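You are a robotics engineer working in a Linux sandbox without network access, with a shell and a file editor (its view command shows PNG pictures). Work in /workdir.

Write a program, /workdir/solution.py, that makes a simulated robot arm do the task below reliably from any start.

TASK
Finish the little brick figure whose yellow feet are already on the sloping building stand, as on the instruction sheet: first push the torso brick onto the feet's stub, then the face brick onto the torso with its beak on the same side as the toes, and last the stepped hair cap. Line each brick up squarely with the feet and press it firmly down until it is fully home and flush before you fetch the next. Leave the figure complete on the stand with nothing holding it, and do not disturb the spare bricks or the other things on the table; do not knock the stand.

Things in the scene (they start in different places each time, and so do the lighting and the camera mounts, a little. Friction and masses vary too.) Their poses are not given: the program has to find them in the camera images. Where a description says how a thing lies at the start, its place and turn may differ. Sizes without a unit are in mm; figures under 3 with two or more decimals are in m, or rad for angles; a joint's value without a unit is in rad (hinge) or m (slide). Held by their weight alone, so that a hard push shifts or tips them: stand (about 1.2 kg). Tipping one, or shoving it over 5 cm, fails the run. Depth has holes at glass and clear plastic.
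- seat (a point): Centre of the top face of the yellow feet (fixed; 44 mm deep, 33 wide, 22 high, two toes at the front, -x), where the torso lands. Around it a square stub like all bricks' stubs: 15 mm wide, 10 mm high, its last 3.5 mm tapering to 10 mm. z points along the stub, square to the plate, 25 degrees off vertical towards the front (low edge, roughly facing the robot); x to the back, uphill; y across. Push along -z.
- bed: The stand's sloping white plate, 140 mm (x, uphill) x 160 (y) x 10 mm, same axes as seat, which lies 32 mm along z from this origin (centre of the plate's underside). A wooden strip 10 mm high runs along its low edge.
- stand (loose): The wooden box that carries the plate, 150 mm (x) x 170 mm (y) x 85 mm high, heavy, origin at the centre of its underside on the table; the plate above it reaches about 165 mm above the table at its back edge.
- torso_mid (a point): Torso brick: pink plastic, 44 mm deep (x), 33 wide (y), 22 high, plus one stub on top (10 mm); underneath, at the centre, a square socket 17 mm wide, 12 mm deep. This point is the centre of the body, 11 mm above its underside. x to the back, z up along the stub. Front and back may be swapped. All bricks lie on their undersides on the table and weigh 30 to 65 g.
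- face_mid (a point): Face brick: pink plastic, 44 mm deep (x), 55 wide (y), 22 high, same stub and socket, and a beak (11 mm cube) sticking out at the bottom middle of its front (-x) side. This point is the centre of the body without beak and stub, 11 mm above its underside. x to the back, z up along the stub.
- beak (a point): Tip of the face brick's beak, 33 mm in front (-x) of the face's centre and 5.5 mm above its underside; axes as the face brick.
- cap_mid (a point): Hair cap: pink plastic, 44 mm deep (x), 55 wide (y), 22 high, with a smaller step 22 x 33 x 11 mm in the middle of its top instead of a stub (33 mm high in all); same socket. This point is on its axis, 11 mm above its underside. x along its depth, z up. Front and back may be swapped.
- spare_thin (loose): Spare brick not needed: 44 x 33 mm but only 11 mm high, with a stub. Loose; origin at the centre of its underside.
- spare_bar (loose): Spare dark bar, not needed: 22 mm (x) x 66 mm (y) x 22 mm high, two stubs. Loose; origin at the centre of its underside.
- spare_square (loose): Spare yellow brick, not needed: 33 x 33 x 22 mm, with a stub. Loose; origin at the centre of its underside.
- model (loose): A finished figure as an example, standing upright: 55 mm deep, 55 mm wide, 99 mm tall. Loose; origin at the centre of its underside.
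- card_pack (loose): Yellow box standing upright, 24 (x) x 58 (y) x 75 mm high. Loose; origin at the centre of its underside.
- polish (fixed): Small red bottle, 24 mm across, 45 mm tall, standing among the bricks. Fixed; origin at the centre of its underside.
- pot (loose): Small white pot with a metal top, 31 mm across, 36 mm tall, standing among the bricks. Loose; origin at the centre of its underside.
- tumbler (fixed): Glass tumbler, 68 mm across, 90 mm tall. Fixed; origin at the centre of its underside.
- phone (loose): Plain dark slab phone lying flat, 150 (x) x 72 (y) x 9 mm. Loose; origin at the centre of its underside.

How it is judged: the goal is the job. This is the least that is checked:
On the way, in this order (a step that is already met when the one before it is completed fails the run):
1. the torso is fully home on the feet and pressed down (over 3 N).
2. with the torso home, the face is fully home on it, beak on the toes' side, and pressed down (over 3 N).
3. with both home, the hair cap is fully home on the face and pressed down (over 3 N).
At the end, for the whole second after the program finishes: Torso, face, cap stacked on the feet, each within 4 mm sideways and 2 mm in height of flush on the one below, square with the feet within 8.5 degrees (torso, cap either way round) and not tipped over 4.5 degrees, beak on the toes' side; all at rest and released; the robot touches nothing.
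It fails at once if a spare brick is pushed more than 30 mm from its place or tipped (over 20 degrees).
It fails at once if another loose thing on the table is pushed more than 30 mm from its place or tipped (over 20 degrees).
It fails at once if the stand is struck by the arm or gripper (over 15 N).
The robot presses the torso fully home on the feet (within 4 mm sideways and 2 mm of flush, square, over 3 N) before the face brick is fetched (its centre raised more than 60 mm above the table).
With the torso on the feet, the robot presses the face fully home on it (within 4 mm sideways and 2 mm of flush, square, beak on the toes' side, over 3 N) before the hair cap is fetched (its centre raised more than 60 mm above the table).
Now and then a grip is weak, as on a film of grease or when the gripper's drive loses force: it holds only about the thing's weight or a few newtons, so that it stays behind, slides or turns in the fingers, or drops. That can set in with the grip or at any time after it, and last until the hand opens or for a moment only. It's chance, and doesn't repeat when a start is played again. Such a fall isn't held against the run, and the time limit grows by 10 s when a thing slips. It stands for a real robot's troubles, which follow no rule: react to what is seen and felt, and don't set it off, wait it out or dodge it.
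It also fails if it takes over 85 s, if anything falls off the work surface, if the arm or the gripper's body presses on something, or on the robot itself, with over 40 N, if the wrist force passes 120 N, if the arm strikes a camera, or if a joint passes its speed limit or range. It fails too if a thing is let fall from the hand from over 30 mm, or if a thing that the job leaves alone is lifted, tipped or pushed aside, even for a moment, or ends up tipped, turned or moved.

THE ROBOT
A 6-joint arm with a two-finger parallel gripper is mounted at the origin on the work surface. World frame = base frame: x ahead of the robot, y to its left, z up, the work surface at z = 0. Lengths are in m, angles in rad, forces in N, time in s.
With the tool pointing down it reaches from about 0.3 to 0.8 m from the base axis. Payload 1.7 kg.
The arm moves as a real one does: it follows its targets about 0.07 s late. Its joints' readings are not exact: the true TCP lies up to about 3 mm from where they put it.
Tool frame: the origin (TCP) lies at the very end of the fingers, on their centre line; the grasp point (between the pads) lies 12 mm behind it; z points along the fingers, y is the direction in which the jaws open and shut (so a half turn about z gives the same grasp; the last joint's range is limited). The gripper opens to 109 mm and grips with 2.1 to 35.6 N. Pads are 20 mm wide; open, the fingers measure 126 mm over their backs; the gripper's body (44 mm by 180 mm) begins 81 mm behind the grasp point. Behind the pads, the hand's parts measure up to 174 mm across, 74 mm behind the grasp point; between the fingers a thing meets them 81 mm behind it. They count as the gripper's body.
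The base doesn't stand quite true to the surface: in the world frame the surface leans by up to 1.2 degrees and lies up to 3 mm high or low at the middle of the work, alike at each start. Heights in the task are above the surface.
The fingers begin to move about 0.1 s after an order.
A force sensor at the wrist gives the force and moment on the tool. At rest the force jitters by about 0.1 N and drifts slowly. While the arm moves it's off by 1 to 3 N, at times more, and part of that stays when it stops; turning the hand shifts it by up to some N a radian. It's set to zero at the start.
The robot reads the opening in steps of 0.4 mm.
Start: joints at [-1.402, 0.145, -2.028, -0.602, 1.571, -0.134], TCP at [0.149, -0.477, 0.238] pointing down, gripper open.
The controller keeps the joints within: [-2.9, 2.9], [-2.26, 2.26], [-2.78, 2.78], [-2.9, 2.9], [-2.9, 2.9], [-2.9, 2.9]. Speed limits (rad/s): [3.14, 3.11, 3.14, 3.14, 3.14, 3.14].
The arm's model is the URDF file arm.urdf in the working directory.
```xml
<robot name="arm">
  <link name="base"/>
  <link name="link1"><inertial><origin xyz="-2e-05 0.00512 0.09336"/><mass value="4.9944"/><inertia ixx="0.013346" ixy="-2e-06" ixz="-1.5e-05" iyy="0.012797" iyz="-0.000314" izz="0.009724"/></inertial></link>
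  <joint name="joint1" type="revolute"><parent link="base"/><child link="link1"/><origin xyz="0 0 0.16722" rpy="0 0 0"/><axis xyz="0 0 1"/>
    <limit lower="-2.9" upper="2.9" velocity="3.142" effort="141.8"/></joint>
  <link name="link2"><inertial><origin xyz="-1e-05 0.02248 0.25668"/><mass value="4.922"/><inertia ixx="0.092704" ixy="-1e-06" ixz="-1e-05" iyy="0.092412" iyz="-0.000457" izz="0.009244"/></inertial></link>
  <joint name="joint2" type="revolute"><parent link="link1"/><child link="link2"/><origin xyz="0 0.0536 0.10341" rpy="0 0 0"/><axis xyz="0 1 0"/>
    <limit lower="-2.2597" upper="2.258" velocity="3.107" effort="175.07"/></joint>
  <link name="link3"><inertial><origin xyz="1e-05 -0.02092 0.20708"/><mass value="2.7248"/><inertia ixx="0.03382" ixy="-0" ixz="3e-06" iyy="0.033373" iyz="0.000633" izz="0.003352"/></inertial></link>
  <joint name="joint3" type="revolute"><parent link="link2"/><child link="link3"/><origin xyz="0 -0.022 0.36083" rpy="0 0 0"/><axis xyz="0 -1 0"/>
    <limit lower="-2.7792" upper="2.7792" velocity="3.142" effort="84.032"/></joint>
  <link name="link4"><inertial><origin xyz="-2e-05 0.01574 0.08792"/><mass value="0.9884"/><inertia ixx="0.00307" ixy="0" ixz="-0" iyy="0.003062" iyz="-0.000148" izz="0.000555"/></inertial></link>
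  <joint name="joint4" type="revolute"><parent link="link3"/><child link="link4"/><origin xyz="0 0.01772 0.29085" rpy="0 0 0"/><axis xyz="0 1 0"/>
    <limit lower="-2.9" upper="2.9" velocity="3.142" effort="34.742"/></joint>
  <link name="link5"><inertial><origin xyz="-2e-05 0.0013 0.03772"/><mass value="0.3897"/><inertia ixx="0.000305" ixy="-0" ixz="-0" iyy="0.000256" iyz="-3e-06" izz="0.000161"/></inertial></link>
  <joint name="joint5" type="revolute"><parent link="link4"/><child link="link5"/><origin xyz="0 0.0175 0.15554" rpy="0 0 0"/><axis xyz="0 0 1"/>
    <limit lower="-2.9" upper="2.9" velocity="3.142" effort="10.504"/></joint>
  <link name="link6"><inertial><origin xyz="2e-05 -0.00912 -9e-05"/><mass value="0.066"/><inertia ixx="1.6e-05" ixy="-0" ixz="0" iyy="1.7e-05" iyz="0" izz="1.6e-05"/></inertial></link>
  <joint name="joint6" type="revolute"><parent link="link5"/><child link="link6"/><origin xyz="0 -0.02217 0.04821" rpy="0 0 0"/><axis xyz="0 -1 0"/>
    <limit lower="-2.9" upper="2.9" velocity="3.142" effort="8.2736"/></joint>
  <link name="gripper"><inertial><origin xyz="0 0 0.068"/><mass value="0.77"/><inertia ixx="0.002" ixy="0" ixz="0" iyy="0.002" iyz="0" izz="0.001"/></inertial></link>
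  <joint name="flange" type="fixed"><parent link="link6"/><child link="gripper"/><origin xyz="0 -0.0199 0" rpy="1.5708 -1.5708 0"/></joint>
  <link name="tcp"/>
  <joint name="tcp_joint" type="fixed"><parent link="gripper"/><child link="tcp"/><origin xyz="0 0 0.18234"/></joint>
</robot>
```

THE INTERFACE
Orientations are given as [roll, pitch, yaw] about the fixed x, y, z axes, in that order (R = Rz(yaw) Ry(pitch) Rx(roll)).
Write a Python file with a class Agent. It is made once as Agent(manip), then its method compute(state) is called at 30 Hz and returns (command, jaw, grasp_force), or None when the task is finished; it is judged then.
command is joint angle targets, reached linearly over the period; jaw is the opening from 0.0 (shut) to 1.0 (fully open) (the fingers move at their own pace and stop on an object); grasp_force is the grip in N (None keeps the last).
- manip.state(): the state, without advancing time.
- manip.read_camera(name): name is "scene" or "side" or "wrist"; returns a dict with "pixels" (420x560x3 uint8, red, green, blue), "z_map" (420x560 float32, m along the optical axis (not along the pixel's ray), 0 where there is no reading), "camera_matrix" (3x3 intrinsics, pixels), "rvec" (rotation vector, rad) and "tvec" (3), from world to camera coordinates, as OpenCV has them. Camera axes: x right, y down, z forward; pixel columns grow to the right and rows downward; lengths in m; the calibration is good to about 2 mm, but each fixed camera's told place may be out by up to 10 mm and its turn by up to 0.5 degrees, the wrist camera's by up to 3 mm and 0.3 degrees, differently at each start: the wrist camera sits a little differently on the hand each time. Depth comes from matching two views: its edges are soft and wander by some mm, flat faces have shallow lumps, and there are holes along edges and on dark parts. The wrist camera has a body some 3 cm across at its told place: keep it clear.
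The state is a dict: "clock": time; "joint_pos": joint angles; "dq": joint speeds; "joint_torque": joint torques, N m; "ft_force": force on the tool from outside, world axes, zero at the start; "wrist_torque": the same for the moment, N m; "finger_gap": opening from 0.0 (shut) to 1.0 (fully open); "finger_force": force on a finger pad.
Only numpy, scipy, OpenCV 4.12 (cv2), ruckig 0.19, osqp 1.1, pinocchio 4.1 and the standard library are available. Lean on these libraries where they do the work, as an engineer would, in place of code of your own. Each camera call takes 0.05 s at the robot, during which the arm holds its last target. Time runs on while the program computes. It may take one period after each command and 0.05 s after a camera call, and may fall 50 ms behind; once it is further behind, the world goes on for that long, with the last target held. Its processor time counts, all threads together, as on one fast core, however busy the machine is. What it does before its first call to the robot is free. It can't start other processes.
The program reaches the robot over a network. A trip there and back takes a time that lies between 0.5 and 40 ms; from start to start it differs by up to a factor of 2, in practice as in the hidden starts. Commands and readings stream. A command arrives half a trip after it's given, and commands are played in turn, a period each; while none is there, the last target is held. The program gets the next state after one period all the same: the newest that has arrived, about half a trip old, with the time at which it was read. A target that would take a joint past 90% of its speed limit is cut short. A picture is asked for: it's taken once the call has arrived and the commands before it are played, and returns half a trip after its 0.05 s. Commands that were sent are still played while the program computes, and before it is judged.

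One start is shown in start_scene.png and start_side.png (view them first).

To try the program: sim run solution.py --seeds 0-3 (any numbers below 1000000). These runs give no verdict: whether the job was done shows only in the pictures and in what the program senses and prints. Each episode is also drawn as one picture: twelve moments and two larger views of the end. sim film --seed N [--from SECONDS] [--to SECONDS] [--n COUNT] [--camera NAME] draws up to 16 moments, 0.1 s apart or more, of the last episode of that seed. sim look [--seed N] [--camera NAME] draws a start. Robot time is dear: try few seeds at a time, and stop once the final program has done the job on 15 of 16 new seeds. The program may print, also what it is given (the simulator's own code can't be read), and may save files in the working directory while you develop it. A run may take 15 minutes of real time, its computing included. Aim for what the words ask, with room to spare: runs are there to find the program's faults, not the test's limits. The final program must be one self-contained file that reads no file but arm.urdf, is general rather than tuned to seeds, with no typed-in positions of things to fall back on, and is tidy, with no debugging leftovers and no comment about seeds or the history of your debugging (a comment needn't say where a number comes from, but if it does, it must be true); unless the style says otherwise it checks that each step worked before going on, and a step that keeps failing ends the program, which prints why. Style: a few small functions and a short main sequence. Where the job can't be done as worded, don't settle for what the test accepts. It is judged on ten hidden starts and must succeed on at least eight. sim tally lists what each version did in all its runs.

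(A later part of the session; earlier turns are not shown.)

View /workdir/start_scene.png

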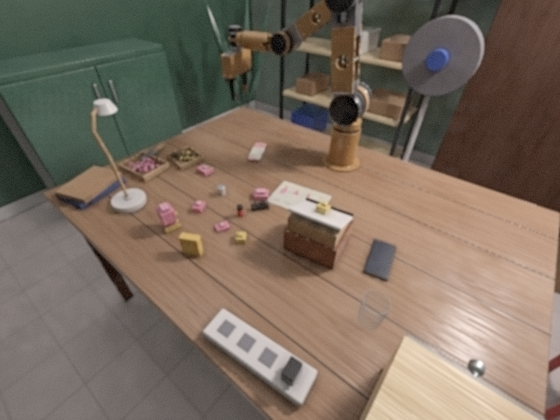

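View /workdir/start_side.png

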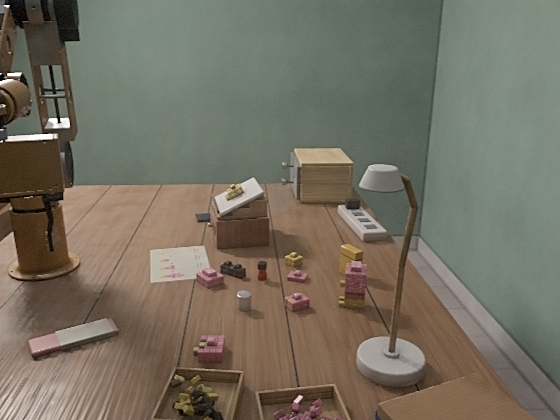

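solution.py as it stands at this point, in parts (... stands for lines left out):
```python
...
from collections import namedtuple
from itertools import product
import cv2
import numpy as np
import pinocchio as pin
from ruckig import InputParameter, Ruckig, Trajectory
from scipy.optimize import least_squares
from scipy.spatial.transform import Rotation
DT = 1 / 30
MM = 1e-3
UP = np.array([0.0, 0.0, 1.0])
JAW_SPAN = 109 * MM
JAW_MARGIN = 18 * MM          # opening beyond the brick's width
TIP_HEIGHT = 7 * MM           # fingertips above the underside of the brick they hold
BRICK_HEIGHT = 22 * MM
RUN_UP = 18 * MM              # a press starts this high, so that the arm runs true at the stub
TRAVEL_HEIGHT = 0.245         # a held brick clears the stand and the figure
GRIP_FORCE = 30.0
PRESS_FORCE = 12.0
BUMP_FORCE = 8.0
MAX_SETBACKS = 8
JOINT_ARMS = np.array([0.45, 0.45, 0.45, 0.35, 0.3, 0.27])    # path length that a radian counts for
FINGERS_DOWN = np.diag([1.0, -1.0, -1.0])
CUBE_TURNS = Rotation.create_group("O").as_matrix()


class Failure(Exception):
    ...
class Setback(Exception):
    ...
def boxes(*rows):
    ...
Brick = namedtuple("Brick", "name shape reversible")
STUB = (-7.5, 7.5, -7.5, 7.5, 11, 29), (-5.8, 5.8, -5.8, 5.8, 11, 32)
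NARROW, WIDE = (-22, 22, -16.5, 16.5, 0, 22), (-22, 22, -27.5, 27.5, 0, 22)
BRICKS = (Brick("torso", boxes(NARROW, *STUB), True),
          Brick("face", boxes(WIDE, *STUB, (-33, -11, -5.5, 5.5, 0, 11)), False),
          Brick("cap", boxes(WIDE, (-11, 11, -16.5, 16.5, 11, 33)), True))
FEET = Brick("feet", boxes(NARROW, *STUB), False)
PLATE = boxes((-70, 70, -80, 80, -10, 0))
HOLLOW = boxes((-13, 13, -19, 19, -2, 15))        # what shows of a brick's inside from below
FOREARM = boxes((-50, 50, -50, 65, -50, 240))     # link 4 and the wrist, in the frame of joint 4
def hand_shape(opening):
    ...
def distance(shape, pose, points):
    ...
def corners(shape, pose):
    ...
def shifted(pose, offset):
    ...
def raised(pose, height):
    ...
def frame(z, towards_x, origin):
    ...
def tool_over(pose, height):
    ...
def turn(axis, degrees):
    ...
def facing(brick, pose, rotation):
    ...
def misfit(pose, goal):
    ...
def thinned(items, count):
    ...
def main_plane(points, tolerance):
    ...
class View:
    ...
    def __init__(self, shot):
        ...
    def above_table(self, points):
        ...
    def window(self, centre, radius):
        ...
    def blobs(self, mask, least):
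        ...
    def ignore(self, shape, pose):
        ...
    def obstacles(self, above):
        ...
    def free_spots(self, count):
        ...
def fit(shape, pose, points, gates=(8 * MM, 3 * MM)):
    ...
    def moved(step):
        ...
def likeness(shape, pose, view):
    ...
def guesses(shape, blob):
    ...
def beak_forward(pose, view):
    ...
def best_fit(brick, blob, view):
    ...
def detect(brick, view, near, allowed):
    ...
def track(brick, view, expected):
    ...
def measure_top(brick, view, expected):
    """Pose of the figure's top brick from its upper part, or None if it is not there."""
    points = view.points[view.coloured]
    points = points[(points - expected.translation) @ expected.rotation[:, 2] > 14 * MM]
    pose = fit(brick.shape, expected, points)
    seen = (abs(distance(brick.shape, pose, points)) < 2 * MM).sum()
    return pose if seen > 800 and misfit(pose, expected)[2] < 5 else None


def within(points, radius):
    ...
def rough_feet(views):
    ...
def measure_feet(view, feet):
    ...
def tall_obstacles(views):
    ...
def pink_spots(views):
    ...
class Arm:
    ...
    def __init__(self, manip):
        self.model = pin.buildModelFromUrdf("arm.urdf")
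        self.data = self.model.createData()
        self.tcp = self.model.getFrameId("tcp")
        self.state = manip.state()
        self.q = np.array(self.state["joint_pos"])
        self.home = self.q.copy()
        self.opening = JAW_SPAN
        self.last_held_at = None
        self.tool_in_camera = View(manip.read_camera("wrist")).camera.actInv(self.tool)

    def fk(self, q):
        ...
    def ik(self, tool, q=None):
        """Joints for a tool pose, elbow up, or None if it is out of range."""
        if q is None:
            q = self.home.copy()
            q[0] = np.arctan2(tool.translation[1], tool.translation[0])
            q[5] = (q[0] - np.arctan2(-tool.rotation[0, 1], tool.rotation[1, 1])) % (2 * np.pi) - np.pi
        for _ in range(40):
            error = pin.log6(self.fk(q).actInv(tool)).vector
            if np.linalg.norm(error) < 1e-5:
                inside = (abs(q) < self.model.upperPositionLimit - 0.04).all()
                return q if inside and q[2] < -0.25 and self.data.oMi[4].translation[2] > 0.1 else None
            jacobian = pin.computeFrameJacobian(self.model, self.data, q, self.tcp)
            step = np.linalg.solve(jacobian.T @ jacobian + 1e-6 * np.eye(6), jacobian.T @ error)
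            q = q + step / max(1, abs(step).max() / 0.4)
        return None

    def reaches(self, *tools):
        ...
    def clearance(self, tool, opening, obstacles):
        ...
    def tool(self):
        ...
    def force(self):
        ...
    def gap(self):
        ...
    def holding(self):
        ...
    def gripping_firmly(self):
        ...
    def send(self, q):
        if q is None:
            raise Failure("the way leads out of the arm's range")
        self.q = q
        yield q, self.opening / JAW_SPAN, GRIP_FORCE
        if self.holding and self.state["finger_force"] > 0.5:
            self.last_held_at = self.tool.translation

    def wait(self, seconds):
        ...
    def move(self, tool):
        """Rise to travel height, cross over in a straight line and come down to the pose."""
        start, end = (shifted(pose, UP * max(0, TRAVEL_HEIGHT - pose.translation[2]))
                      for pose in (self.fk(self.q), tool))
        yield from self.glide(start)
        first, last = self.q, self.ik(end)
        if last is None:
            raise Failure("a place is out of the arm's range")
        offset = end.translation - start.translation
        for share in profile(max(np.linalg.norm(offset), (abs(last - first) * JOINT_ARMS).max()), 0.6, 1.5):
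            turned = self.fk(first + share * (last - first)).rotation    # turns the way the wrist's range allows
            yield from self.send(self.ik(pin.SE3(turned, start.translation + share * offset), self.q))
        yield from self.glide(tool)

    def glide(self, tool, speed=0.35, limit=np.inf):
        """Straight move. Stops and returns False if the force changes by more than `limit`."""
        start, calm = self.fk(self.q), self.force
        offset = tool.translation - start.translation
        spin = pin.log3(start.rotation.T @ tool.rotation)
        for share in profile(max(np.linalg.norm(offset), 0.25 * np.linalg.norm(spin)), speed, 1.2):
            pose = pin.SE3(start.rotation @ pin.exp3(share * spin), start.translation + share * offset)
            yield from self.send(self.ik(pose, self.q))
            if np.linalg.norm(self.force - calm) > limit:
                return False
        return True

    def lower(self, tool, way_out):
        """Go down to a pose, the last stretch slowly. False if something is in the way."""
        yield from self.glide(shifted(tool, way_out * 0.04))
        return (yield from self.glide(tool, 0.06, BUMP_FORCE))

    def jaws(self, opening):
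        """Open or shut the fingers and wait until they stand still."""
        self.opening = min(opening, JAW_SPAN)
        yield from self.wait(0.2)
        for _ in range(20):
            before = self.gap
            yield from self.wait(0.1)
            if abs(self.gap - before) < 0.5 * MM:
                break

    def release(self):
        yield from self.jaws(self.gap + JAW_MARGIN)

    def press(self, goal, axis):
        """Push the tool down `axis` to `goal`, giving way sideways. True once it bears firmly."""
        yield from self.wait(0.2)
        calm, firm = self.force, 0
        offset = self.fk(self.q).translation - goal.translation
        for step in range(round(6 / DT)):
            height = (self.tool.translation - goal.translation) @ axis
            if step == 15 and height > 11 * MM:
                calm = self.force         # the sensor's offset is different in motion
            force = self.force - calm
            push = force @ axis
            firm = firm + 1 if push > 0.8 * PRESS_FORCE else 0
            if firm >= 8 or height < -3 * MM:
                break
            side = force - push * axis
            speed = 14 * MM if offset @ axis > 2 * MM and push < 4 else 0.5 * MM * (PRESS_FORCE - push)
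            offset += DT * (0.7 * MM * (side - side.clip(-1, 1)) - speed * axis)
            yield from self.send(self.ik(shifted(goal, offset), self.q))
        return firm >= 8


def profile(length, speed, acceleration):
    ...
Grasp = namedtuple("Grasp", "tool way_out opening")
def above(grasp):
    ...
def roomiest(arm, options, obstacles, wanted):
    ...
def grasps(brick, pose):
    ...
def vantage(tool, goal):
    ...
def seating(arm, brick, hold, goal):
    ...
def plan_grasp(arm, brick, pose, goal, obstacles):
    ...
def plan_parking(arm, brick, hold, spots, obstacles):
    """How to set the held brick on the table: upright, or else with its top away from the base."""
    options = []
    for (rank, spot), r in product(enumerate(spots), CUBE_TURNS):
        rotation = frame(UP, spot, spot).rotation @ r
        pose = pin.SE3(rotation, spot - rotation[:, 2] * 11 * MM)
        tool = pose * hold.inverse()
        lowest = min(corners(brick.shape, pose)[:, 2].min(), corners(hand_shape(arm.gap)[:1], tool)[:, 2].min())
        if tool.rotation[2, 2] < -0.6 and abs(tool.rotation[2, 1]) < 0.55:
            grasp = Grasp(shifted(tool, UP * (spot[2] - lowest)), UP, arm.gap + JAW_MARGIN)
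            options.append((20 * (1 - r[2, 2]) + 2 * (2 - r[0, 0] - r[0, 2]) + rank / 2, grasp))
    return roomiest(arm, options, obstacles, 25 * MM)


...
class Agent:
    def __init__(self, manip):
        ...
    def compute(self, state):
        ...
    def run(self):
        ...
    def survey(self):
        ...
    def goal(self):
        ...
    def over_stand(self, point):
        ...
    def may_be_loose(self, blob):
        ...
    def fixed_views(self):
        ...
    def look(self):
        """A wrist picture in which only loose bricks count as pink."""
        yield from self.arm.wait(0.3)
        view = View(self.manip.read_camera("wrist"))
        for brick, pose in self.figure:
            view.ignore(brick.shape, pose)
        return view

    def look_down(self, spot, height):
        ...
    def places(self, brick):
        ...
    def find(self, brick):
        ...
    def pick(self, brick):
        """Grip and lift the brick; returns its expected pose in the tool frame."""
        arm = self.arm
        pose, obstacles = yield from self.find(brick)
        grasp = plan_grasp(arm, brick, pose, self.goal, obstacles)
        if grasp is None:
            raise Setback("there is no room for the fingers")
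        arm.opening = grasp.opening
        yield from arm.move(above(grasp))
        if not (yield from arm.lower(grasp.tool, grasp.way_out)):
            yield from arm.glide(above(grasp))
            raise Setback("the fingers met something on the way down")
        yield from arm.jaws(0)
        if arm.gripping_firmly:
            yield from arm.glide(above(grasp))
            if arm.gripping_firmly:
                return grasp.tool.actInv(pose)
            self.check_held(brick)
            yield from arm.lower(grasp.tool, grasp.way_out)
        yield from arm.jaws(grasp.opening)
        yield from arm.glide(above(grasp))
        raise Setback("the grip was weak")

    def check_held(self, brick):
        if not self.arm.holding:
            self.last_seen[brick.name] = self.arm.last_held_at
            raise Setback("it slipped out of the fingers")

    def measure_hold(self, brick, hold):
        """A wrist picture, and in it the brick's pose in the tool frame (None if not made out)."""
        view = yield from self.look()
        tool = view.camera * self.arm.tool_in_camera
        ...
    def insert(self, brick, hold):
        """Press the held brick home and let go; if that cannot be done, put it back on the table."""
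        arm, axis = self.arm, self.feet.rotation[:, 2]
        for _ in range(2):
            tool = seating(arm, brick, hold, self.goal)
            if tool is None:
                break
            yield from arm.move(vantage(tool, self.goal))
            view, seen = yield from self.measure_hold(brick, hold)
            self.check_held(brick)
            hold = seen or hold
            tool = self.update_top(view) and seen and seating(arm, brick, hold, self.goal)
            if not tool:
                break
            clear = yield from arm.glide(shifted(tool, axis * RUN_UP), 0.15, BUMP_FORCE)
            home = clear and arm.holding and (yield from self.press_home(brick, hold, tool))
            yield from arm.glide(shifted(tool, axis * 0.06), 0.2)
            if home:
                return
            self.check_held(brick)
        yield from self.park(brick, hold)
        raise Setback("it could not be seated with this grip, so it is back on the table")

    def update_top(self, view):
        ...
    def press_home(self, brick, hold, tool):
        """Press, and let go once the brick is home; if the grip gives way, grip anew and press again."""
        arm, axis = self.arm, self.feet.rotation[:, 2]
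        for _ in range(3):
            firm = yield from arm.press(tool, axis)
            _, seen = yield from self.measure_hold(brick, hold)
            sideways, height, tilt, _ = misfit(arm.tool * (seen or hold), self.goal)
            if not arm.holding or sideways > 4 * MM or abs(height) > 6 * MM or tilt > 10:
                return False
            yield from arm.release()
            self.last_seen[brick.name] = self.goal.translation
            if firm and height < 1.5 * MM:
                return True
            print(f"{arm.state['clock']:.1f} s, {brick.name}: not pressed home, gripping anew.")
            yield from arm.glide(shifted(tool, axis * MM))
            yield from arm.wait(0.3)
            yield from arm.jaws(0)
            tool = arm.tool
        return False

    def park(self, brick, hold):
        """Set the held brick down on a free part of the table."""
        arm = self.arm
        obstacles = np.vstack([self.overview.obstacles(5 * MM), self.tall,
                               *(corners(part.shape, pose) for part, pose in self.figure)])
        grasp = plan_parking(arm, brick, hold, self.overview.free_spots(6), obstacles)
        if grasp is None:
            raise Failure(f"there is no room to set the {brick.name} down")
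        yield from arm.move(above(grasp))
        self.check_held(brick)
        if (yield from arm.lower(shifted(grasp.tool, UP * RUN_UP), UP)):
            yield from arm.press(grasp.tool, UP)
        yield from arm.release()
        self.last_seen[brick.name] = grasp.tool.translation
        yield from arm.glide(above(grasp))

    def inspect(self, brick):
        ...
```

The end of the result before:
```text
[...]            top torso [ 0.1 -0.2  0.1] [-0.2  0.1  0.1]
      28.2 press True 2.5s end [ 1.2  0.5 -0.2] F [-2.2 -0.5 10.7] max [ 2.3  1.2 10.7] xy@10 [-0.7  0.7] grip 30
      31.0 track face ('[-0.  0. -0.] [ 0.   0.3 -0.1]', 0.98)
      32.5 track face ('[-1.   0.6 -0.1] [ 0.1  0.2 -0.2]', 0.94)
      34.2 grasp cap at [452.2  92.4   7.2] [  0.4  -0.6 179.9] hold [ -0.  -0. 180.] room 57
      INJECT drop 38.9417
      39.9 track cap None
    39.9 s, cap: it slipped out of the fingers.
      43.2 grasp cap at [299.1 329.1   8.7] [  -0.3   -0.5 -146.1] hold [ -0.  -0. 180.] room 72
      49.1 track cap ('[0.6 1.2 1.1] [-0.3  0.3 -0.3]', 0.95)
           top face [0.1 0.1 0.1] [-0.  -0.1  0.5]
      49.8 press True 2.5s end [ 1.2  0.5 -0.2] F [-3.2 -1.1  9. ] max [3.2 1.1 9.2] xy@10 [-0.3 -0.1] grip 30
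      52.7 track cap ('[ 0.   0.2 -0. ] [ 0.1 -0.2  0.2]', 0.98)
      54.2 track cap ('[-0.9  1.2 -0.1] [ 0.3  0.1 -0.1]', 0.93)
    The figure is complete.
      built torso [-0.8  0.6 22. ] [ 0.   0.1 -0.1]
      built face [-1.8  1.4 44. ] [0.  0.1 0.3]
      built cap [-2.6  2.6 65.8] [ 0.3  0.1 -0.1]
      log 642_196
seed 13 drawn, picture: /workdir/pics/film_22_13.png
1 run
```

```bash
cd /workdir; python3 - <<'E'
exec(open('dev/ed.py').read())
rep("PRESS_FORCE = 12.0","PRESS_FORCE = 10.0")
rep("pose = fit(brick.shape, expected, points)\n    seen","pose = fit(brick.shape, expected, points, (14 * MM, 8 * MM, 3 * MM))\n    seen")
rep('''        """Joints for a tool pose, elbow up, or None if it is out of range."""
        if q is None:
''','''        """Joints for a tool pose near `q`, or None. Without `q`: elbow up, and well within range."""
        margin = 0.1 if q is None else 0.01
        if q is None:
''')
rep('''                inside = (abs(q) < self.model.upperPositionLimit - 0.04).all()
                return q if inside and q[2] < -0.25 and self.data.oMi[4].translation[2] > 0.1 else None
''','''                inside = (abs(q) < self.model.upperPositionLimit - margin).all() and q[2] < -3 * margin
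                return q if inside and self.data.oMi[4].translation[2] > margin else None
''')
rep('''        self.q = q
        yield q, self.opening / JAW_SPAN, GRIP_FORCE
''','''        periods = int(abs(q - self.q).max() / (MAX_JOINT_SPEED * DT)) + 1
        for self.q in np.linspace(self.q, q, periods + 1)[1:]:
            yield self.q, self.opening / JAW_SPAN, GRIP_FORCE
''')
rep("MAX_SETBACKS = 8","MAX_JOINT_SPEED = 2.5\nMAX_SETBACKS = 8")
rep("def glide(self, tool, speed=0.35,","def glide(self, tool, speed=0.45,")
rep("speed, 1.2):","speed, 1.6):")
rep("0.6, 1.5):","0.6, 1.6):")
rep("way_out * 0.04))","way_out * 0.03))")
rep('''    def release(self):
        yield from self.jaws(self.gap + JAW_MARGIN)
''','''    def grip(self):
        self.wide = self.opening
        yield from self.jaws(0)

    def release(self):
        yield from self.jaws(self.wide)
''')
rep('''        self.opening = JAW_SPAN
        self.last_held_at''','''        self.opening = JAW_SPAN       # as ordered
        self.wide = JAW_SPAN          # opening before the last grip
        self.last_held_at''')
rep("self.opening = min(opening, JAW_SPAN)","self.opening = opening")
rep("0.5 * MM * (PRESS_FORCE - push)","0.65 * MM * (PRESS_FORCE - push)")
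rep("UP, arm.gap + JAW_MARGIN)","UP, arm.wide)")
rep('''        yield from arm.jaws(0)
        if arm.gripping_firmly''','''        yield from arm.grip()
        if arm.gripping_firmly''')
rep("yield from arm.jaws(grasp.opening)","yield from arm.release()")
rep('''            yield from arm.glide(shifted(tool, axis * MM))
            yield from arm.wait(0.3)
            yield from arm.jaws(0)
''','''            yield from arm.glide(shifted(tool, axis * MM), 0.06, BUMP_FORCE)
            yield from arm.wait(0.3)
            yield from arm.grip()
''')
s=s.replace("self.check_held(brick)","yield from self.check_held(brick)")
rep('''    def check_held(self, brick):
        if not''','''    def check_held(self, brick):
        if not self.arm.gripping_firmly:
            yield from self.arm.jaws(0)       # empty fingers may still be closing
        if not''')
rep('''        yield from self.arm.wait(0.3)
        view = View''','''        if abs(np.asarray(self.arm.state["dq"])).max() > 0.01:
            yield from self.arm.wait(0.3)
        view = View''')
rep("shifted(grasp.tool, UP * RUN_UP), UP)","shifted(grasp.tool, UP * 8 * MM), UP)")
rep("+ rank / 2, grasp))","+ 8 * np.linalg.norm(spot - arm.tool.translation), grasp))")
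rep("for (rank, spot), r in product(enumerate(spots), CUBE_TURNS):","for spot, r in product(spots, CUBE_TURNS):")
save()
E
cat solution.py; python3 - <<'E'
import pickle
L=pickle.load(open('/workdir/dev/data/r_534_260.pkl','rb'))
print([(round(s['clock'],1),round(s['finger_gap']*109,1),round(s['finger_force'])) for s,c in L['st'][::3] if 33<s['clock']<35.3])
E
```

```text
"""Build the brick figure: torso, face and hair cap onto the feet on the sloping stand.

The fixed cameras say roughly where things are. The wrist camera measures the feet, each
brick on the table, the brick in the fingers and the finished joint, by fitting box models
to its depth picture. Bricks are pressed home under force control.

Poses are pinocchio SE3s. A brick's origin is the centre of its underside.
"""
from collections import namedtuple
from itertools import product

import cv2
import numpy as np
import pinocchio as pin
from ruckig import InputParameter, Ruckig, Trajectory
from scipy.optimize import least_squares
from scipy.spatial.transform import Rotation

DT = 1 / 30
MM = 1e-3
UP = np.array([0.0, 0.0, 1.0])
JAW_SPAN = 109 * MM
JAW_MARGIN = 18 * MM          # opening beyond the brick's width
TIP_HEIGHT = 7 * MM           # fingertips above the underside of the brick they hold
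BRICK_HEIGHT = 22 * MM
RUN_UP = 18 * MM              # a press starts this high, so that the arm runs true at the stub
TRAVEL_HEIGHT = 0.245         # a held brick clears the stand and the figure
GRIP_FORCE = 30.0
PRESS_FORCE = 10.0
BUMP_FORCE = 8.0
MAX_JOINT_SPEED = 2.5
MAX_SETBACKS = 8
JOINT_ARMS = np.array([0.45, 0.45, 0.45, 0.35, 0.3, 0.27])    # path length that a radian counts for
FINGERS_DOWN = np.diag([1.0, -1.0, -1.0])
CUBE_TURNS = Rotation.create_group("O").as_matrix()


class Failure(Exception):
    """The job cannot go on."""


class Setback(Exception):
    """This attempt at a brick did not work; another may."""


# ---------------------------------------------------------------- shapes

def boxes(*rows):
    """A shape from rows of (x0, x1, y0, y1, z0, z1) in mm, as array[box, axis, low/high]."""
    return np.array(rows, float).reshape(-1, 3, 2) * MM


Brick = namedtuple("Brick", "name shape reversible")
STUB = (-7.5, 7.5, -7.5, 7.5, 11, 29), (-5.8, 5.8, -5.8, 5.8, 11, 32)
NARROW, WIDE = (-22, 22, -16.5, 16.5, 0, 22), (-22, 22, -27.5, 27.5, 0, 22)
BRICKS = (Brick("torso", boxes(NARROW, *STUB), True),
          Brick("face", boxes(WIDE, *STUB, (-33, -11, -5.5, 5.5, 0, 11)), False),
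          Brick("cap", boxes(WIDE, (-11, 11, -16.5, 16.5, 11, 33)), True))
FEET = Brick("feet", boxes(NARROW, *STUB), False)
PLATE = boxes((-70, 70, -80, 80, -10, 0))
HOLLOW = boxes((-13, 13, -19, 19, -2, 15))        # what shows of a brick's inside from below
FOREARM = boxes((-50, 50, -50, 65, -50, 240))     # link 4 and the wrist, in the frame of joint 4


def hand_shape(opening):
    """Pads, fingers, knuckles, body and camera in the tool frame."""
    half = opening / MM / 2
    return boxes((-10, 10, -half - 9, half + 9, -35, 0), (-11, 11, -half - 16, half + 16, -70, -30),
                 (-18, 18, -half - 33, half + 33, -95, -68), (-22, 22, -90, 90, -230, -90),
                 (20, 90, -7, 33, -230, -142))


def distance(shape, pose, points):
    """Signed distance from world points to the shape at this pose."""
    local = ((points - pose.translation) @ pose.rotation)[:, None]
    out = np.maximum(shape[..., 0] - local, local - shape[..., 1])
    return (np.linalg.norm(np.maximum(out, 0), axis=2) + np.minimum(out.max(2), 0)).min(1)


def corners(shape, pose):
    return np.array([c for box in shape for c in product(*box)]) @ pose.rotation.T + pose.translation


def shifted(pose, offset):
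    return pin.SE3(pose.rotation, pose.translation + offset)


def raised(pose, height):
    """The pose moved along its own z."""
    return shifted(pose, pose.rotation[:, 2] * height)


def frame(z, towards_x, origin):
    y = np.cross(z, towards_x)
    y /= np.linalg.norm(y)
    return pin.SE3(np.column_stack([np.cross(y, z), y, z]), np.asarray(origin, float))


def tool_over(pose, height):
    """Tool pose on the z axis of `pose`, pointing at it."""
    return pose * pin.SE3(FINGERS_DOWN, UP * height)


def turn(axis, degrees):
    return pin.utils.rotate(axis, np.radians(degrees))


def facing(brick, pose, rotation):
    """Of a reversible brick's two equal poses, the one nearer to this rotation."""
    if brick.reversible and pose.rotation[:, 0] @ rotation[:, 0] < 0:
        return pin.SE3(pose.rotation @ turn("z", 180), pose.translation)
    return pose


def misfit(pose, goal):
    """Sideways offset and height (m), tilt and twist (degrees) of a pose from its goal."""
    error = goal.actInv(pose)
    tilt = np.arccos(min(error.rotation[2, 2], 1))
    twist = np.arctan2(error.rotation[1, 0], error.rotation[0, 0])
    return np.hypot(*error.translation[:2]), error.translation[2], *np.degrees([tilt, abs(twist)])


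# ---------------------------------------------------------------- vision

def thinned(items, count):
    return items[::max(1, len(items) // count)]


def main_plane(points, tolerance):
    """Upward normal, centre and inliers of the plane that holds most of the points."""
    points = thinned(points, 2000)
    a, b, c = points[np.random.default_rng(0).integers(len(points), size=(3, 60))]
    normals = np.cross(b - a, c - a)
    normals /= np.linalg.norm(normals, axis=1, keepdims=True) + 1e-12
    near = (abs(points @ normals.T - (a * normals).sum(1)) < tolerance) & normals.any(1)
    inliers = points[near[:, near.sum(0).argmax()]]
    for _ in range(2):
        centre = inliers.mean(0)
        normal = np.linalg.eigh(np.cov(inliers.T))[1][:, 0]
        inliers = points[abs((points - centre) @ normal) < tolerance]
    return normal * np.sign(normal[2]), centre, inliers


class View:
    """One camera picture as world points, with the table's plane and colour masks."""

    def __init__(self, shot):
        rotation = cv2.Rodrigues(np.asarray(shot["rvec"], float))[0]
        self.eye = -rotation.T @ np.ravel(shot["tvec"])
        self.camera = pin.SE3(rotation.T, self.eye)
        self.projection = np.asarray(shot["camera_matrix"]) @ rotation
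        self.depth = shot["z_map"]
        rows, cols = np.indices(self.depth.shape)
        self.rays = np.dstack([cols, rows, np.ones_like(rows)]) @ np.linalg.inv(self.projection).T
        self.points = self.eye + self.rays * self.depth[..., None]
        self.valid = self.depth > 0
        low = self.valid & (abs(self.points[..., 2]) < 0.03)
        self.normal, self.on_table, _ = main_plane(self.points[low], 3 * MM)
        self.height = self.above_table(self.points)
        red, green, blue = shot["pixels"].astype(np.float32).transpose(2, 0, 1)
        standing = self.valid & (self.height > 4 * MM) & (red > 50)
        self.pink = standing & (green < 0.88 * red) & (blue > green - 0.03 * red)
        self.yellow = standing & (green > 0.75 * red) & (blue < 0.8 * green)
        self.coloured = self.pink | self.yellow
        self.white = self.valid & (red > 90) & (abs(red - blue) < 0.2 * red) & (green > 0.88 * red)

    def above_table(self, points):
        return (points - self.on_table) @ self.normal

    def window(self, centre, radius):
        """The picture's slices that cover a ball."""
        col, row, depth = self.projection @ (centre - self.eye)
        reach = radius * np.linalg.norm(self.projection[1]) / depth
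        return tuple(slice(max(0, int(c / depth - reach)), max(0, int(c / depth + reach))) for c in (row, col))

    def blobs(self, mask, least):
        """Point sets of the mask's connected regions, largest first."""
        count, labels, stats, _ = cv2.connectedComponentsWithStats(mask.astype(np.uint8))
        areas = stats[:, cv2.CC_STAT_AREA]
        return [self.points[labels == k] for k in sorted(range(1, count), key=lambda k: -areas[k])
                if areas[k] >= least]

    def ignore(self, shape, pose):
        """Take a known brick out of the pink mask."""
        self.pink[self.pink] = distance(shape, pose, self.points[self.pink]) > 4 * MM

    def obstacles(self, above):
        """Points this high over the table in front of the robot, without the hand's own."""
        hand = cv2.dilate((self.valid & (self.depth < 0.19)).astype(np.uint8), np.ones((15, 15)))
        points = self.points[self.valid & (self.height > above) & (hand == 0)][::3]
        return points[(points[:, 0] > 0.28) & (np.linalg.norm(points, axis=1) < 1.1)]

    def free_spots(self, count):
        """Points of the table with the most bare table round them."""
        bare = cv2.medianBlur((self.valid & (abs(self.height) < 4 * MM)).astype(np.uint8), 5)
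        room = cv2.distanceTransform(np.pad(bare, 1), cv2.DIST_L2, 5)[1:-1, 1:-1]
        room *= self.valid & (abs(np.hypot(self.points[..., 0], self.points[..., 1]) - 0.52) < 0.12)
        for _ in range(count):
            row, col = np.unravel_index(room.argmax(), room.shape)
            yield self.points[row, col]
            cv2.circle(room, (int(col), int(row)), 50, 0, -1)


def fit(shape, pose, points, gates=(8 * MM, 3 * MM)):
    """Move the shape onto the points that lie near it."""
    def moved(step):
        return pose * pin.exp6(step * [1, 1, 1, 40, 40, 40])

    for gate in gates:
        near = thinned(points[abs(distance(shape, pose, points)) < gate], 1200)
        if len(near) < 30:
            break
        pose = moved(least_squares(lambda step: distance(shape, moved(step), near), np.zeros(6),
                                   loss="soft_l1", f_scale=gate / 5, x_scale=MM, ftol=1e-3,
                                   gtol=None, max_nfev=15).x)
    return pose


def likeness(shape, pose, view):
    """0 to 1: how well the depth picture agrees with the shape standing at this pose."""
    if view.above_table(corners(shape, pose)).min() < -6 * MM:
        return 0.0
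    window = view.window(pose.act(UP * 11 * MM), 55 * MM)
    step = max(1, (window[0].stop - window[0].start) // 35)
    rays, depth, points, pink = (a[window][::step, ::step][view.valid[window][::step, ::step]]
                                 for a in (view.rays, view.depth, view.points, view.pink))
    crossings = (shape - pose.actInv(view.eye)[:, None]) / (rays @ pose.rotation)[:, None, :, None]
    enter, leave = crossings.min(3).max(2), crossings.max(3).min(2)
    expected = np.where(enter < leave, enter, np.inf).min(1)
    covered, gap = np.isfinite(expected), distance(shape, pose, points)
    on_surface = abs(gap) < 2.5 * MM
    explained = on_surface | (distance(HOLLOW, pose, points) < 0)
    seen_through = (depth > expected + 6 * MM) & ~(pink & explained)
    agree = (covered & on_surface & ~seen_through).sum()
    wrong = (seen_through | (pink & ~explained & (gap < 14 * MM))).sum()
    return agree / max(agree + wrong, 0.6 * covered.sum(), 60)


def guesses(shape, blob):
    """Poses that put each side of a brick, each way round, on the blob's main face."""
    normal, centre, inliers = main_plane(blob, 1.5 * MM)
    plane = frame(normal, np.array([1.0, 0.01, 0.0]), centre)
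    middle, _, angle = cv2.minAreaRect(((inliers - centre) @ plane.rotation)[:, :2].astype(np.float32))
    face = plane * pin.SE3(turn("z", angle), np.array([*middle, 0.0]))
    body_centre, half_size = shape[0].mean(1), np.ptp(shape[0], axis=1) / 2
    return [face * pin.SE3(r, -r @ body_centre - UP * (abs(r[2]) @ half_size)) for r in CUBE_TURNS]


def beak_forward(pose, view):
    """The face's pose, turned so that its front is the end with the yellow beak."""
    x, y, z = ((view.points[view.yellow] - pose.translation) @ pose.rotation).T / MM
    x = x[(abs(x) < 35) & (abs(y) < 8) & (abs(z - 12) < 12)]
    return pose * pin.SE3(turn("z", 180 if (x > 0).sum() > (x < 0).sum() else 0), np.zeros(3))


def best_fit(brick, blob, view):
    """(likeness, pose) of this brick as an explanation of a pink blob."""
    pose = max(guesses(brick.shape, blob), key=lambda guess: likeness(brick.shape, guess, view))
    if likeness(brick.shape, pose, view) > 0.4:
        pose = fit(brick.shape, pose if brick.reversible else beak_forward(pose, view), blob)
    return likeness(brick.shape, pose, view), pose


def detect(brick, view, near, allowed):
    """The brick's pose, lying any way up, among the pink blobs; those nearest to `near` first."""
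    blobs = [blob for blob in view.blobs(view.pink, 250) if allowed(blob)]
    for blob in sorted(blobs, key=lambda blob: np.linalg.norm(blob.mean(0) - near)):
        score, pose = best_fit(brick, blob, view)
        if score > 0.75 and all(best_fit(other, blob, view)[0] < score + 0.04 for other in BRICKS if other is not brick):
            return pose
    return None


def track(brick, view, expected):
    """The brick's pose close to where it is expected, or None."""
    pose = fit(brick.shape, expected, view.points[view.pink])
    if likeness(brick.shape, pose, view) < 0.8:
        centre = expected.translation
        pose = detect(brick, view, centre, lambda blob: np.linalg.norm(blob.mean(0) - centre) < 0.06)
    return pose and facing(brick, pose, expected.rotation)


def measure_top(brick, view, expected):
    """Pose of the figure's top brick from its upper part, or None if it is not there."""
    points = view.points[view.coloured]
    points = points[(points - expected.translation) @ expected.rotation[:, 2] > 14 * MM]
    pose = fit(brick.shape, expected, points, (14 * MM, 8 * MM, 3 * MM))
    seen = (abs(distance(brick.shape, pose, points)) < 2 * MM).sum()
    return pose if seen > 800 and misfit(pose, expected)[2] < 5 else None


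def within(points, radius):
    """Which points lie ahead of the robot, no farther than this from its base."""
    return (points[..., 0] > 0.15) & (np.hypot(points[..., 0], points[..., 1]) < radius)


def rough_feet(views):
    """Pose of the feet, from the white plate sloping at 25 degrees in a fixed camera."""
    for view in views:
        for blob in view.blobs(view.white & within(view.points, 0.9) & (abs(view.height - 0.135) < 0.045), 300):
            normal, _, inliers = main_plane(blob, 3 * MM)
            if abs(np.degrees(np.arccos(normal @ view.normal)) - 25) < 6:
                axes = frame(normal, view.normal, np.zeros(3)).rotation
                return pin.SE3(axes, axes @ np.percentile(inliers @ axes, [2, 98], axis=0).mean(0))
    raise Failure("the stand's plate is not to be seen")


def measure_feet(view, feet):
    """Pose of the feet in a wrist picture: axes from the plate's slope, place from the feet."""
    points = view.points[view.valid]
    plate = view.points[view.white]
    plate = plate[distance(PLATE, feet, plate) < 15 * MM]
    if len(plate) < 2000:
        raise Failure("the stand's plate is not where the fixed cameras showed it")
    normal, centre, _ = main_plane(plate, 1.5 * MM)
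    points = points[(abs((points - centre) @ normal - 25 * MM) < 11 * MM)
                    & (np.linalg.norm(points - feet.translation, axis=1) < 0.06)]
    if len(points) < 500:
        raise Failure("there are no feet on the plate")
    middle = np.median(points, axis=0)
    feet = frame(normal, view.normal, middle - normal * ((middle - centre) @ normal))
    seat = fit(FEET.shape, feet, points).act(UP * BRICK_HEIGHT)
    return pin.SE3(feet.rotation, seat - normal * BRICK_HEIGHT)


def tall_obstacles(views):
< truncated lines 327-512 >
...rasp is approached."""
    rise = (TRAVEL_HEIGHT - grasp.tool.translation[2]) / grasp.way_out[2]
    return shifted(grasp.tool, grasp.way_out * max(0.05, rise))


def roomiest(arm, options, obstacles, wanted):
    """Of (cost, grasp) options the cheapest, with a charge for less room than wanted, or None."""
    best_cost, best = np.inf, None
    for cost, grasp in sorted(options, key=lambda option: option[0]):
        if cost < best_cost:
            room = min(arm.clearance(pin.SE3.Interpolate(grasp.tool, above(grasp), share), grasp.opening, obstacles)
                       for share in (0, 0.2, 0.5, 1))
            cost += 16 * max(0, 1 - room / wanted)
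            if room > 1.5 * MM and cost < best_cost:
                best_cost, best = cost, grasp
    return best


def grasps(brick, pose):
    """(cost, grasp) across either pair of sides, the hand leaning if need be."""
    way_out = max((s * axis for axis in pose.rotation.T for s in (1, -1)), key=lambda axis: axis[2])
    outline = corners(brick.shape, pose)
    body = corners(brick.shape[:1], pose)
    for yaw, lean in product((0, 180, 90, -90), (0, 20, -20, 45, -45, 90, -90, 135, -135, 180)):
        rotation = pose.rotation @ turn("z", yaw) @ turn("y", lean) @ FINGERS_DOWN
        if rotation[2, 2] > -0.6 or abs(rotation[2, 1]) > 0.55:
            continue
        across = (outline - body.mean(0)) @ rotation[:, 1]
        centre = body.mean(0) + rotation[:, 1] * (across.max() + across.min()) / 2
        tool = pin.SE3(rotation, centre + rotation[:, 2] * 12 * MM)
        lowest = (corners(hand_shape(np.ptp(across))[:1], tool) @ way_out).min()
        tool = shifted(tool, way_out * max(0, (body @ way_out).min() + TIP_HEIGHT - lowest))
        cost = abs(lean) / 10 + (yaw % 180 != 0) * (1.5 if brick.reversible else 5)
        yield cost, Grasp(tool, way_out, np.ptp(across) + JAW_MARGIN)


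def vantage(tool, goal):
    """A pose near `tool` from which the camera sees both the held brick and its seat."""
    axes = frame(goal.rotation[:, 2], tool.rotation[:, 0], goal.translation).rotation
    return shifted(tool, axes @ [-0.035, 0, 0.045])


def seating(arm, brick, hold, goal):
    """The tool pose that seats a brick held as `hold` (brick in tool frame), or None."""
    tips = corners(hand_shape(0.0)[:1], hold.inverse())
    if hold.rotation[2, 2] > -0.9 or not 2 * MM < tips[:, 2].min() < 17 * MM:
        return None
    turns = (0, 180) if brick.reversible else (0,)
    tools = [goal * pin.SE3(turn("z", yaw), np.zeros(3)) * hold.inverse() for yaw in turns]
    tools = [tool for tool in tools if arm.reaches(tool, vantage(tool, goal))]
    return min(tools, key=lambda tool: abs(arm.ik(tool)[5] - arm.q[5]), default=None)


def plan_grasp(arm, brick, pose, goal, obstacles):
    """The best free grasp, preferring those with which the brick can be seated directly."""
    options = []
    for cost, grasp in grasps(brick, pose):
        if arm.reaches(grasp.tool):
            direct = seating(arm, brick, grasp.tool.actInv(pose), goal) is not None
            options.append((cost + 8 * (not direct) + abs(arm.ik(grasp.tool)[5]) / 3, grasp))
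    return roomiest(arm, options, obstacles[distance(brick.shape, pose, obstacles) > 7 * MM], 7 * MM)


def plan_parking(arm, brick, hold, spots, obstacles):
    """How to set the held brick on the table: upright, or else with its top away from the base."""
    options = []
    for spot, r in product(spots, CUBE_TURNS):
        rotation = frame(UP, spot, spot).rotation @ r
        pose = pin.SE3(rotation, spot - rotation[:, 2] * 11 * MM)
        tool = pose * hold.inverse()
        lowest = min(corners(brick.shape, pose)[:, 2].min(), corners(hand_shape(arm.gap)[:1], tool)[:, 2].min())
        if tool.rotation[2, 2] < -0.6 and abs(tool.rotation[2, 1]) < 0.55:
            grasp = Grasp(shifted(tool, UP * (spot[2] - lowest)), UP, arm.wide)
            options.append((20 * (1 - r[2, 2]) + 2 * (2 - r[0, 0] - r[0, 2]) + 8 * np.linalg.norm(spot - arm.tool.translation), grasp))
    return roomiest(arm, options, obstacles, 25 * MM)


# ---------------------------------------------------------------- the job

class Agent:
    def __init__(self, manip):
        self.manip = manip
        self.arm = Arm(manip)
        self.commands = self.run()

    def compute(self, state):
        self.arm.state = state
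        try:
            return next(self.commands, None)
        except Failure as failure:
            print(f"Stopped: {failure}.")
            return None

    def run(self):
        yield from self.survey()
        setbacks = 0
        while len(self.figure) <= len(BRICKS):
            brick = BRICKS[len(self.figure) - 1]
            try:
                hold = yield from self.pick(brick)
                yield from self.insert(brick, hold)
                yield from self.inspect(brick)
            except Setback as setback:
                print(f"{self.arm.state['clock']:.1f} s, {brick.name}: {setback}.")
                setbacks += 1
                if setbacks > MAX_SETBACKS:
                    raise Failure(f"the {brick.name} keeps going wrong") from setback
        print("The figure is complete.")

    def survey(self):
        """Find the bricks, the obstacles and the feet."""
        fixed = self.fixed_views()
        self.feet = rough_feet(fixed)
        self.spots = pink_spots(fixed)
        if not self.spots:
            raise Failure("no pink bricks are to be seen")
        self.tall = tall_obstacles(fixed)
        self.figure = []              # (brick, pose) of what is home, from the feet up
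        middle = (np.min(self.spots, axis=0) + np.max(self.spots, axis=0)) / 2
        self.overview = yield from self.look_down(middle, 0.33)
        if self.overview is None:
            raise Failure("the bricks cannot be looked at from above")
        poses = {brick.name: detect(brick, self.overview, middle, self.may_be_loose) for brick in BRICKS}
        self.last_seen = {name: pose.translation for name, pose in poses.items() if pose}
        yield from self.arm.move(tool_over(self.feet, 0.11))
        self.feet = measure_feet((yield from self.look()), self.feet)
        self.figure.append((FEET, self.feet))

    @property
    def goal(self):
        """Where the next brick belongs: on the top one, square with the feet."""
        return pin.SE3(self.feet.rotation, self.figure[-1][1].act(UP * BRICK_HEIGHT))

    def over_stand(self, point):
        return np.linalg.norm((point - self.feet.translation)[:2]) < 0.13

    def may_be_loose(self, blob):
        """Tells loose bricks from those of the example figure, which stands taller."""
        return self.over_stand(blob.mean(0)) or np.percentile(self.overview.above_table(blob), 95) < 0.07

    def fixed_views(self):
        return [View(self.manip.read_camera(name)) for name in ("scene", "side")]

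    def look(self):
        """A wrist picture in which only loose bricks count as pink."""
        if abs(np.asarray(self.arm.state["dq"])).max() > 0.01:
            yield from self.arm.wait(0.3)
        view = View(self.manip.read_camera("wrist"))
        for brick, pose in self.figure:
            view.ignore(brick.shape, pose)
        return view

    def look_down(self, spot, height):
        """A wrist picture of a place from above, or None if the hand cannot get there."""
        pose = frame(UP, spot, [*spot[:2], height + 0.04 * self.over_stand(spot)])
        for back in np.arange(0.03, 0.2, 0.03):
            tool = tool_over(shifted(pose, -back * pose.rotation[:, 0]), 0)
            if self.arm.clearance(tool, JAW_SPAN, self.tall) > 0.03:
                self.arm.opening = JAW_SPAN
                yield from self.arm.move(tool)
                return (yield from self.look())
        return None

    def places(self, brick):
        """Where to look for a brick: where it last was, then at pink that is not accounted for."""
        if brick.name in self.last_seen:
            yield self.last_seen[brick.name]
        known = np.array([self.feet.translation, *self.last_seen.values()])
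        yield from sorted(pink_spots(self.fixed_views()), key=lambda spot: (
            np.linalg.norm(self.spots - spot, axis=1).min() < 0.03, -np.linalg.norm(known - spot, axis=1).min()))
        yield self.feet.translation

    def find(self, brick):
        """The loose brick's pose and the obstacles round it."""
        for spot in self.places(brick):
            view = yield from self.look_down(spot, TRAVEL_HEIGHT)
            pose = view and detect(brick, view, spot, self.may_be_loose)
            if pose:
                self.last_seen[brick.name] = pose.translation
                if np.linalg.norm((pose.translation - spot)[:2]) > 0.08:
                    return (yield from self.find(brick))
                return pose, np.vstack([view.obstacles(5 * MM), self.tall])
        raise Failure(f"the {brick.name} is nowhere to be seen")

    def pick(self, brick):
        """Grip and lift the brick; returns its expected pose in the tool frame."""
        arm = self.arm
        pose, obstacles = yield from self.find(brick)
        grasp = plan_grasp(arm, brick, pose, self.goal, obstacles)
        if grasp is None:
            raise Setback("there is no room for the fingers")
        arm.opening = grasp.opening
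        yield from arm.move(above(grasp))
        if not (yield from arm.lower(grasp.tool, grasp.way_out)):
            yield from arm.glide(above(grasp))
            raise Setback("the fingers met something on the way down")
        yield from arm.grip()
        if arm.gripping_firmly:
            yield from arm.glide(above(grasp))
            if arm.gripping_firmly:
                return grasp.tool.actInv(pose)
            yield from self.check_held(brick)
            yield from arm.lower(grasp.tool, grasp.way_out)
        yield from arm.release()
        yield from arm.glide(above(grasp))
        raise Setback("the grip was weak")

    def check_held(self, brick):
        if not self.arm.gripping_firmly:
            yield from self.arm.jaws(0)       # empty fingers may still be closing
        if not self.arm.holding:
            self.last_seen[brick.name] = self.arm.last_held_at
            raise Setback("it slipped out of the fingers")

    def measure_hold(self, brick, hold):
        """A wrist picture, and in it the brick's pose in the tool frame (None if not made out)."""
        view = yield from self.look()
        tool = view.camera * self.arm.tool_in_camera
        pose = track(brick, view, tool * hold)
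        return view, pose and tool.actInv(pose)

    def insert(self, brick, hold):
        """Press the held brick home and let go; if that cannot be done, put it back on the table."""
        arm, axis = self.arm, self.feet.rotation[:, 2]
        for _ in range(2):
            tool = seating(arm, brick, hold, self.goal)
            if tool is None:
                break
            yield from arm.move(vantage(tool, self.goal))
            view, seen = yield from self.measure_hold(brick, hold)
            yield from self.check_held(brick)
            hold = seen or hold
            tool = self.update_top(view) and seen and seating(arm, brick, hold, self.goal)
            if not tool:
                break
            clear = yield from arm.glide(shifted(tool, axis * RUN_UP), 0.15, BUMP_FORCE)
            home = clear and arm.holding and (yield from self.press_home(brick, hold, tool))
            yield from arm.glide(shifted(tool, axis * 0.06), 0.2)
            if home:
                return
            yield from self.check_held(brick)
        yield from self.park(brick, hold)
        raise Setback("it could not be seated with this grip, so it is back on the table")

    def update_top(self, view):
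        """Measure the figure's top brick anew. False if it has come off."""
        brick, expected = self.figure.pop()
        pose = measure_top(brick, view, expected)
        if pose:
            self.figure.append((brick, pose))
        elif brick is FEET:
            raise Failure("the feet are no longer where they were")
        return pose is not None

    def press_home(self, brick, hold, tool):
        """Press, and let go once the brick is home; if the grip gives way, grip anew and press again."""
        arm, axis = self.arm, self.feet.rotation[:, 2]
        for _ in range(3):
            firm = yield from arm.press(tool, axis)
            _, seen = yield from self.measure_hold(brick, hold)
            sideways, height, tilt, _ = misfit(arm.tool * (seen or hold), self.goal)
            if not arm.holding or sideways > 4 * MM or abs(height) > 6 * MM or tilt > 10:
                return False
            yield from arm.release()
            self.last_seen[brick.name] = self.goal.translation
            if firm and height < 1.5 * MM:
                return True
            print(f"{arm.state['clock']:.1f} s, {brick.name}: not pressed home, gripping anew.")
            yield from arm.glide(shifted(tool, axis * MM), 0.06, BUMP_FORCE)
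            yield from arm.wait(0.3)
            yield from arm.grip()
            tool = arm.tool
        return False

    def park(self, brick, hold):
        """Set the held brick down on a free part of the table."""
        arm = self.arm
        obstacles = np.vstack([self.overview.obstacles(5 * MM), self.tall,
                               *(corners(part.shape, pose) for part, pose in self.figure)])
        grasp = plan_parking(arm, brick, hold, self.overview.free_spots(6), obstacles)
        if grasp is None:
            raise Failure(f"there is no room to set the {brick.name} down")
        yield from arm.move(above(grasp))
        yield from self.check_held(brick)
        if (yield from arm.lower(shifted(grasp.tool, UP * 8 * MM), UP)):
            yield from arm.press(grasp.tool, UP)
        yield from arm.release()
        self.last_seen[brick.name] = grasp.tool.translation
        yield from arm.glide(above(grasp))

    def inspect(self, brick):
        """Count the released brick as part of the figure if it sits flush and square."""
        pose = track(brick, (yield from self.look()), self.goal)
        if pose is None:
            raise Setback("it is not on the figure")
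        sideways, height, tilt, twist = misfit(pose, self.goal)
        if sideways > 3 * MM or abs(height) > 1.5 * MM or tilt > 3.5 or twist > 6:
            raise Setback(f"it sits {sideways / MM:.1f} mm aside, {height / MM:.1f} mm high, "
                          f"{tilt:.1f} degrees tipped and {twist:.1f} degrees turned")
        self.figure.append((brick, pose))
[(33.0, 73.2, 0), (33.1, 73.2, 0), (33.2, 73.2, 0), (33.4, 73.2, 0), (33.5, 73.2, 0), (33.5, 73.2, 0), (33.6, 73.2, 0), (33.8, 73.2, 0), (33.9, 72.0, 0), (34.0, 59.7, 0), (34.0, 54.9, 30), (34.1, 54.9, 30), (34.2, 55.3, 1), (34.4, 55.3, 1), (34.5, 43.8, 0), (34.5, 12.3, 0), (34.6, 1.6, 0), (34.8, 0.4, 0), (34.9, 0.4, 0), (35.0, 0.4, 0), (35.0, 0.4, 0), (35.1, 0.4, 0), (35.2, 0.4, 0)]
```

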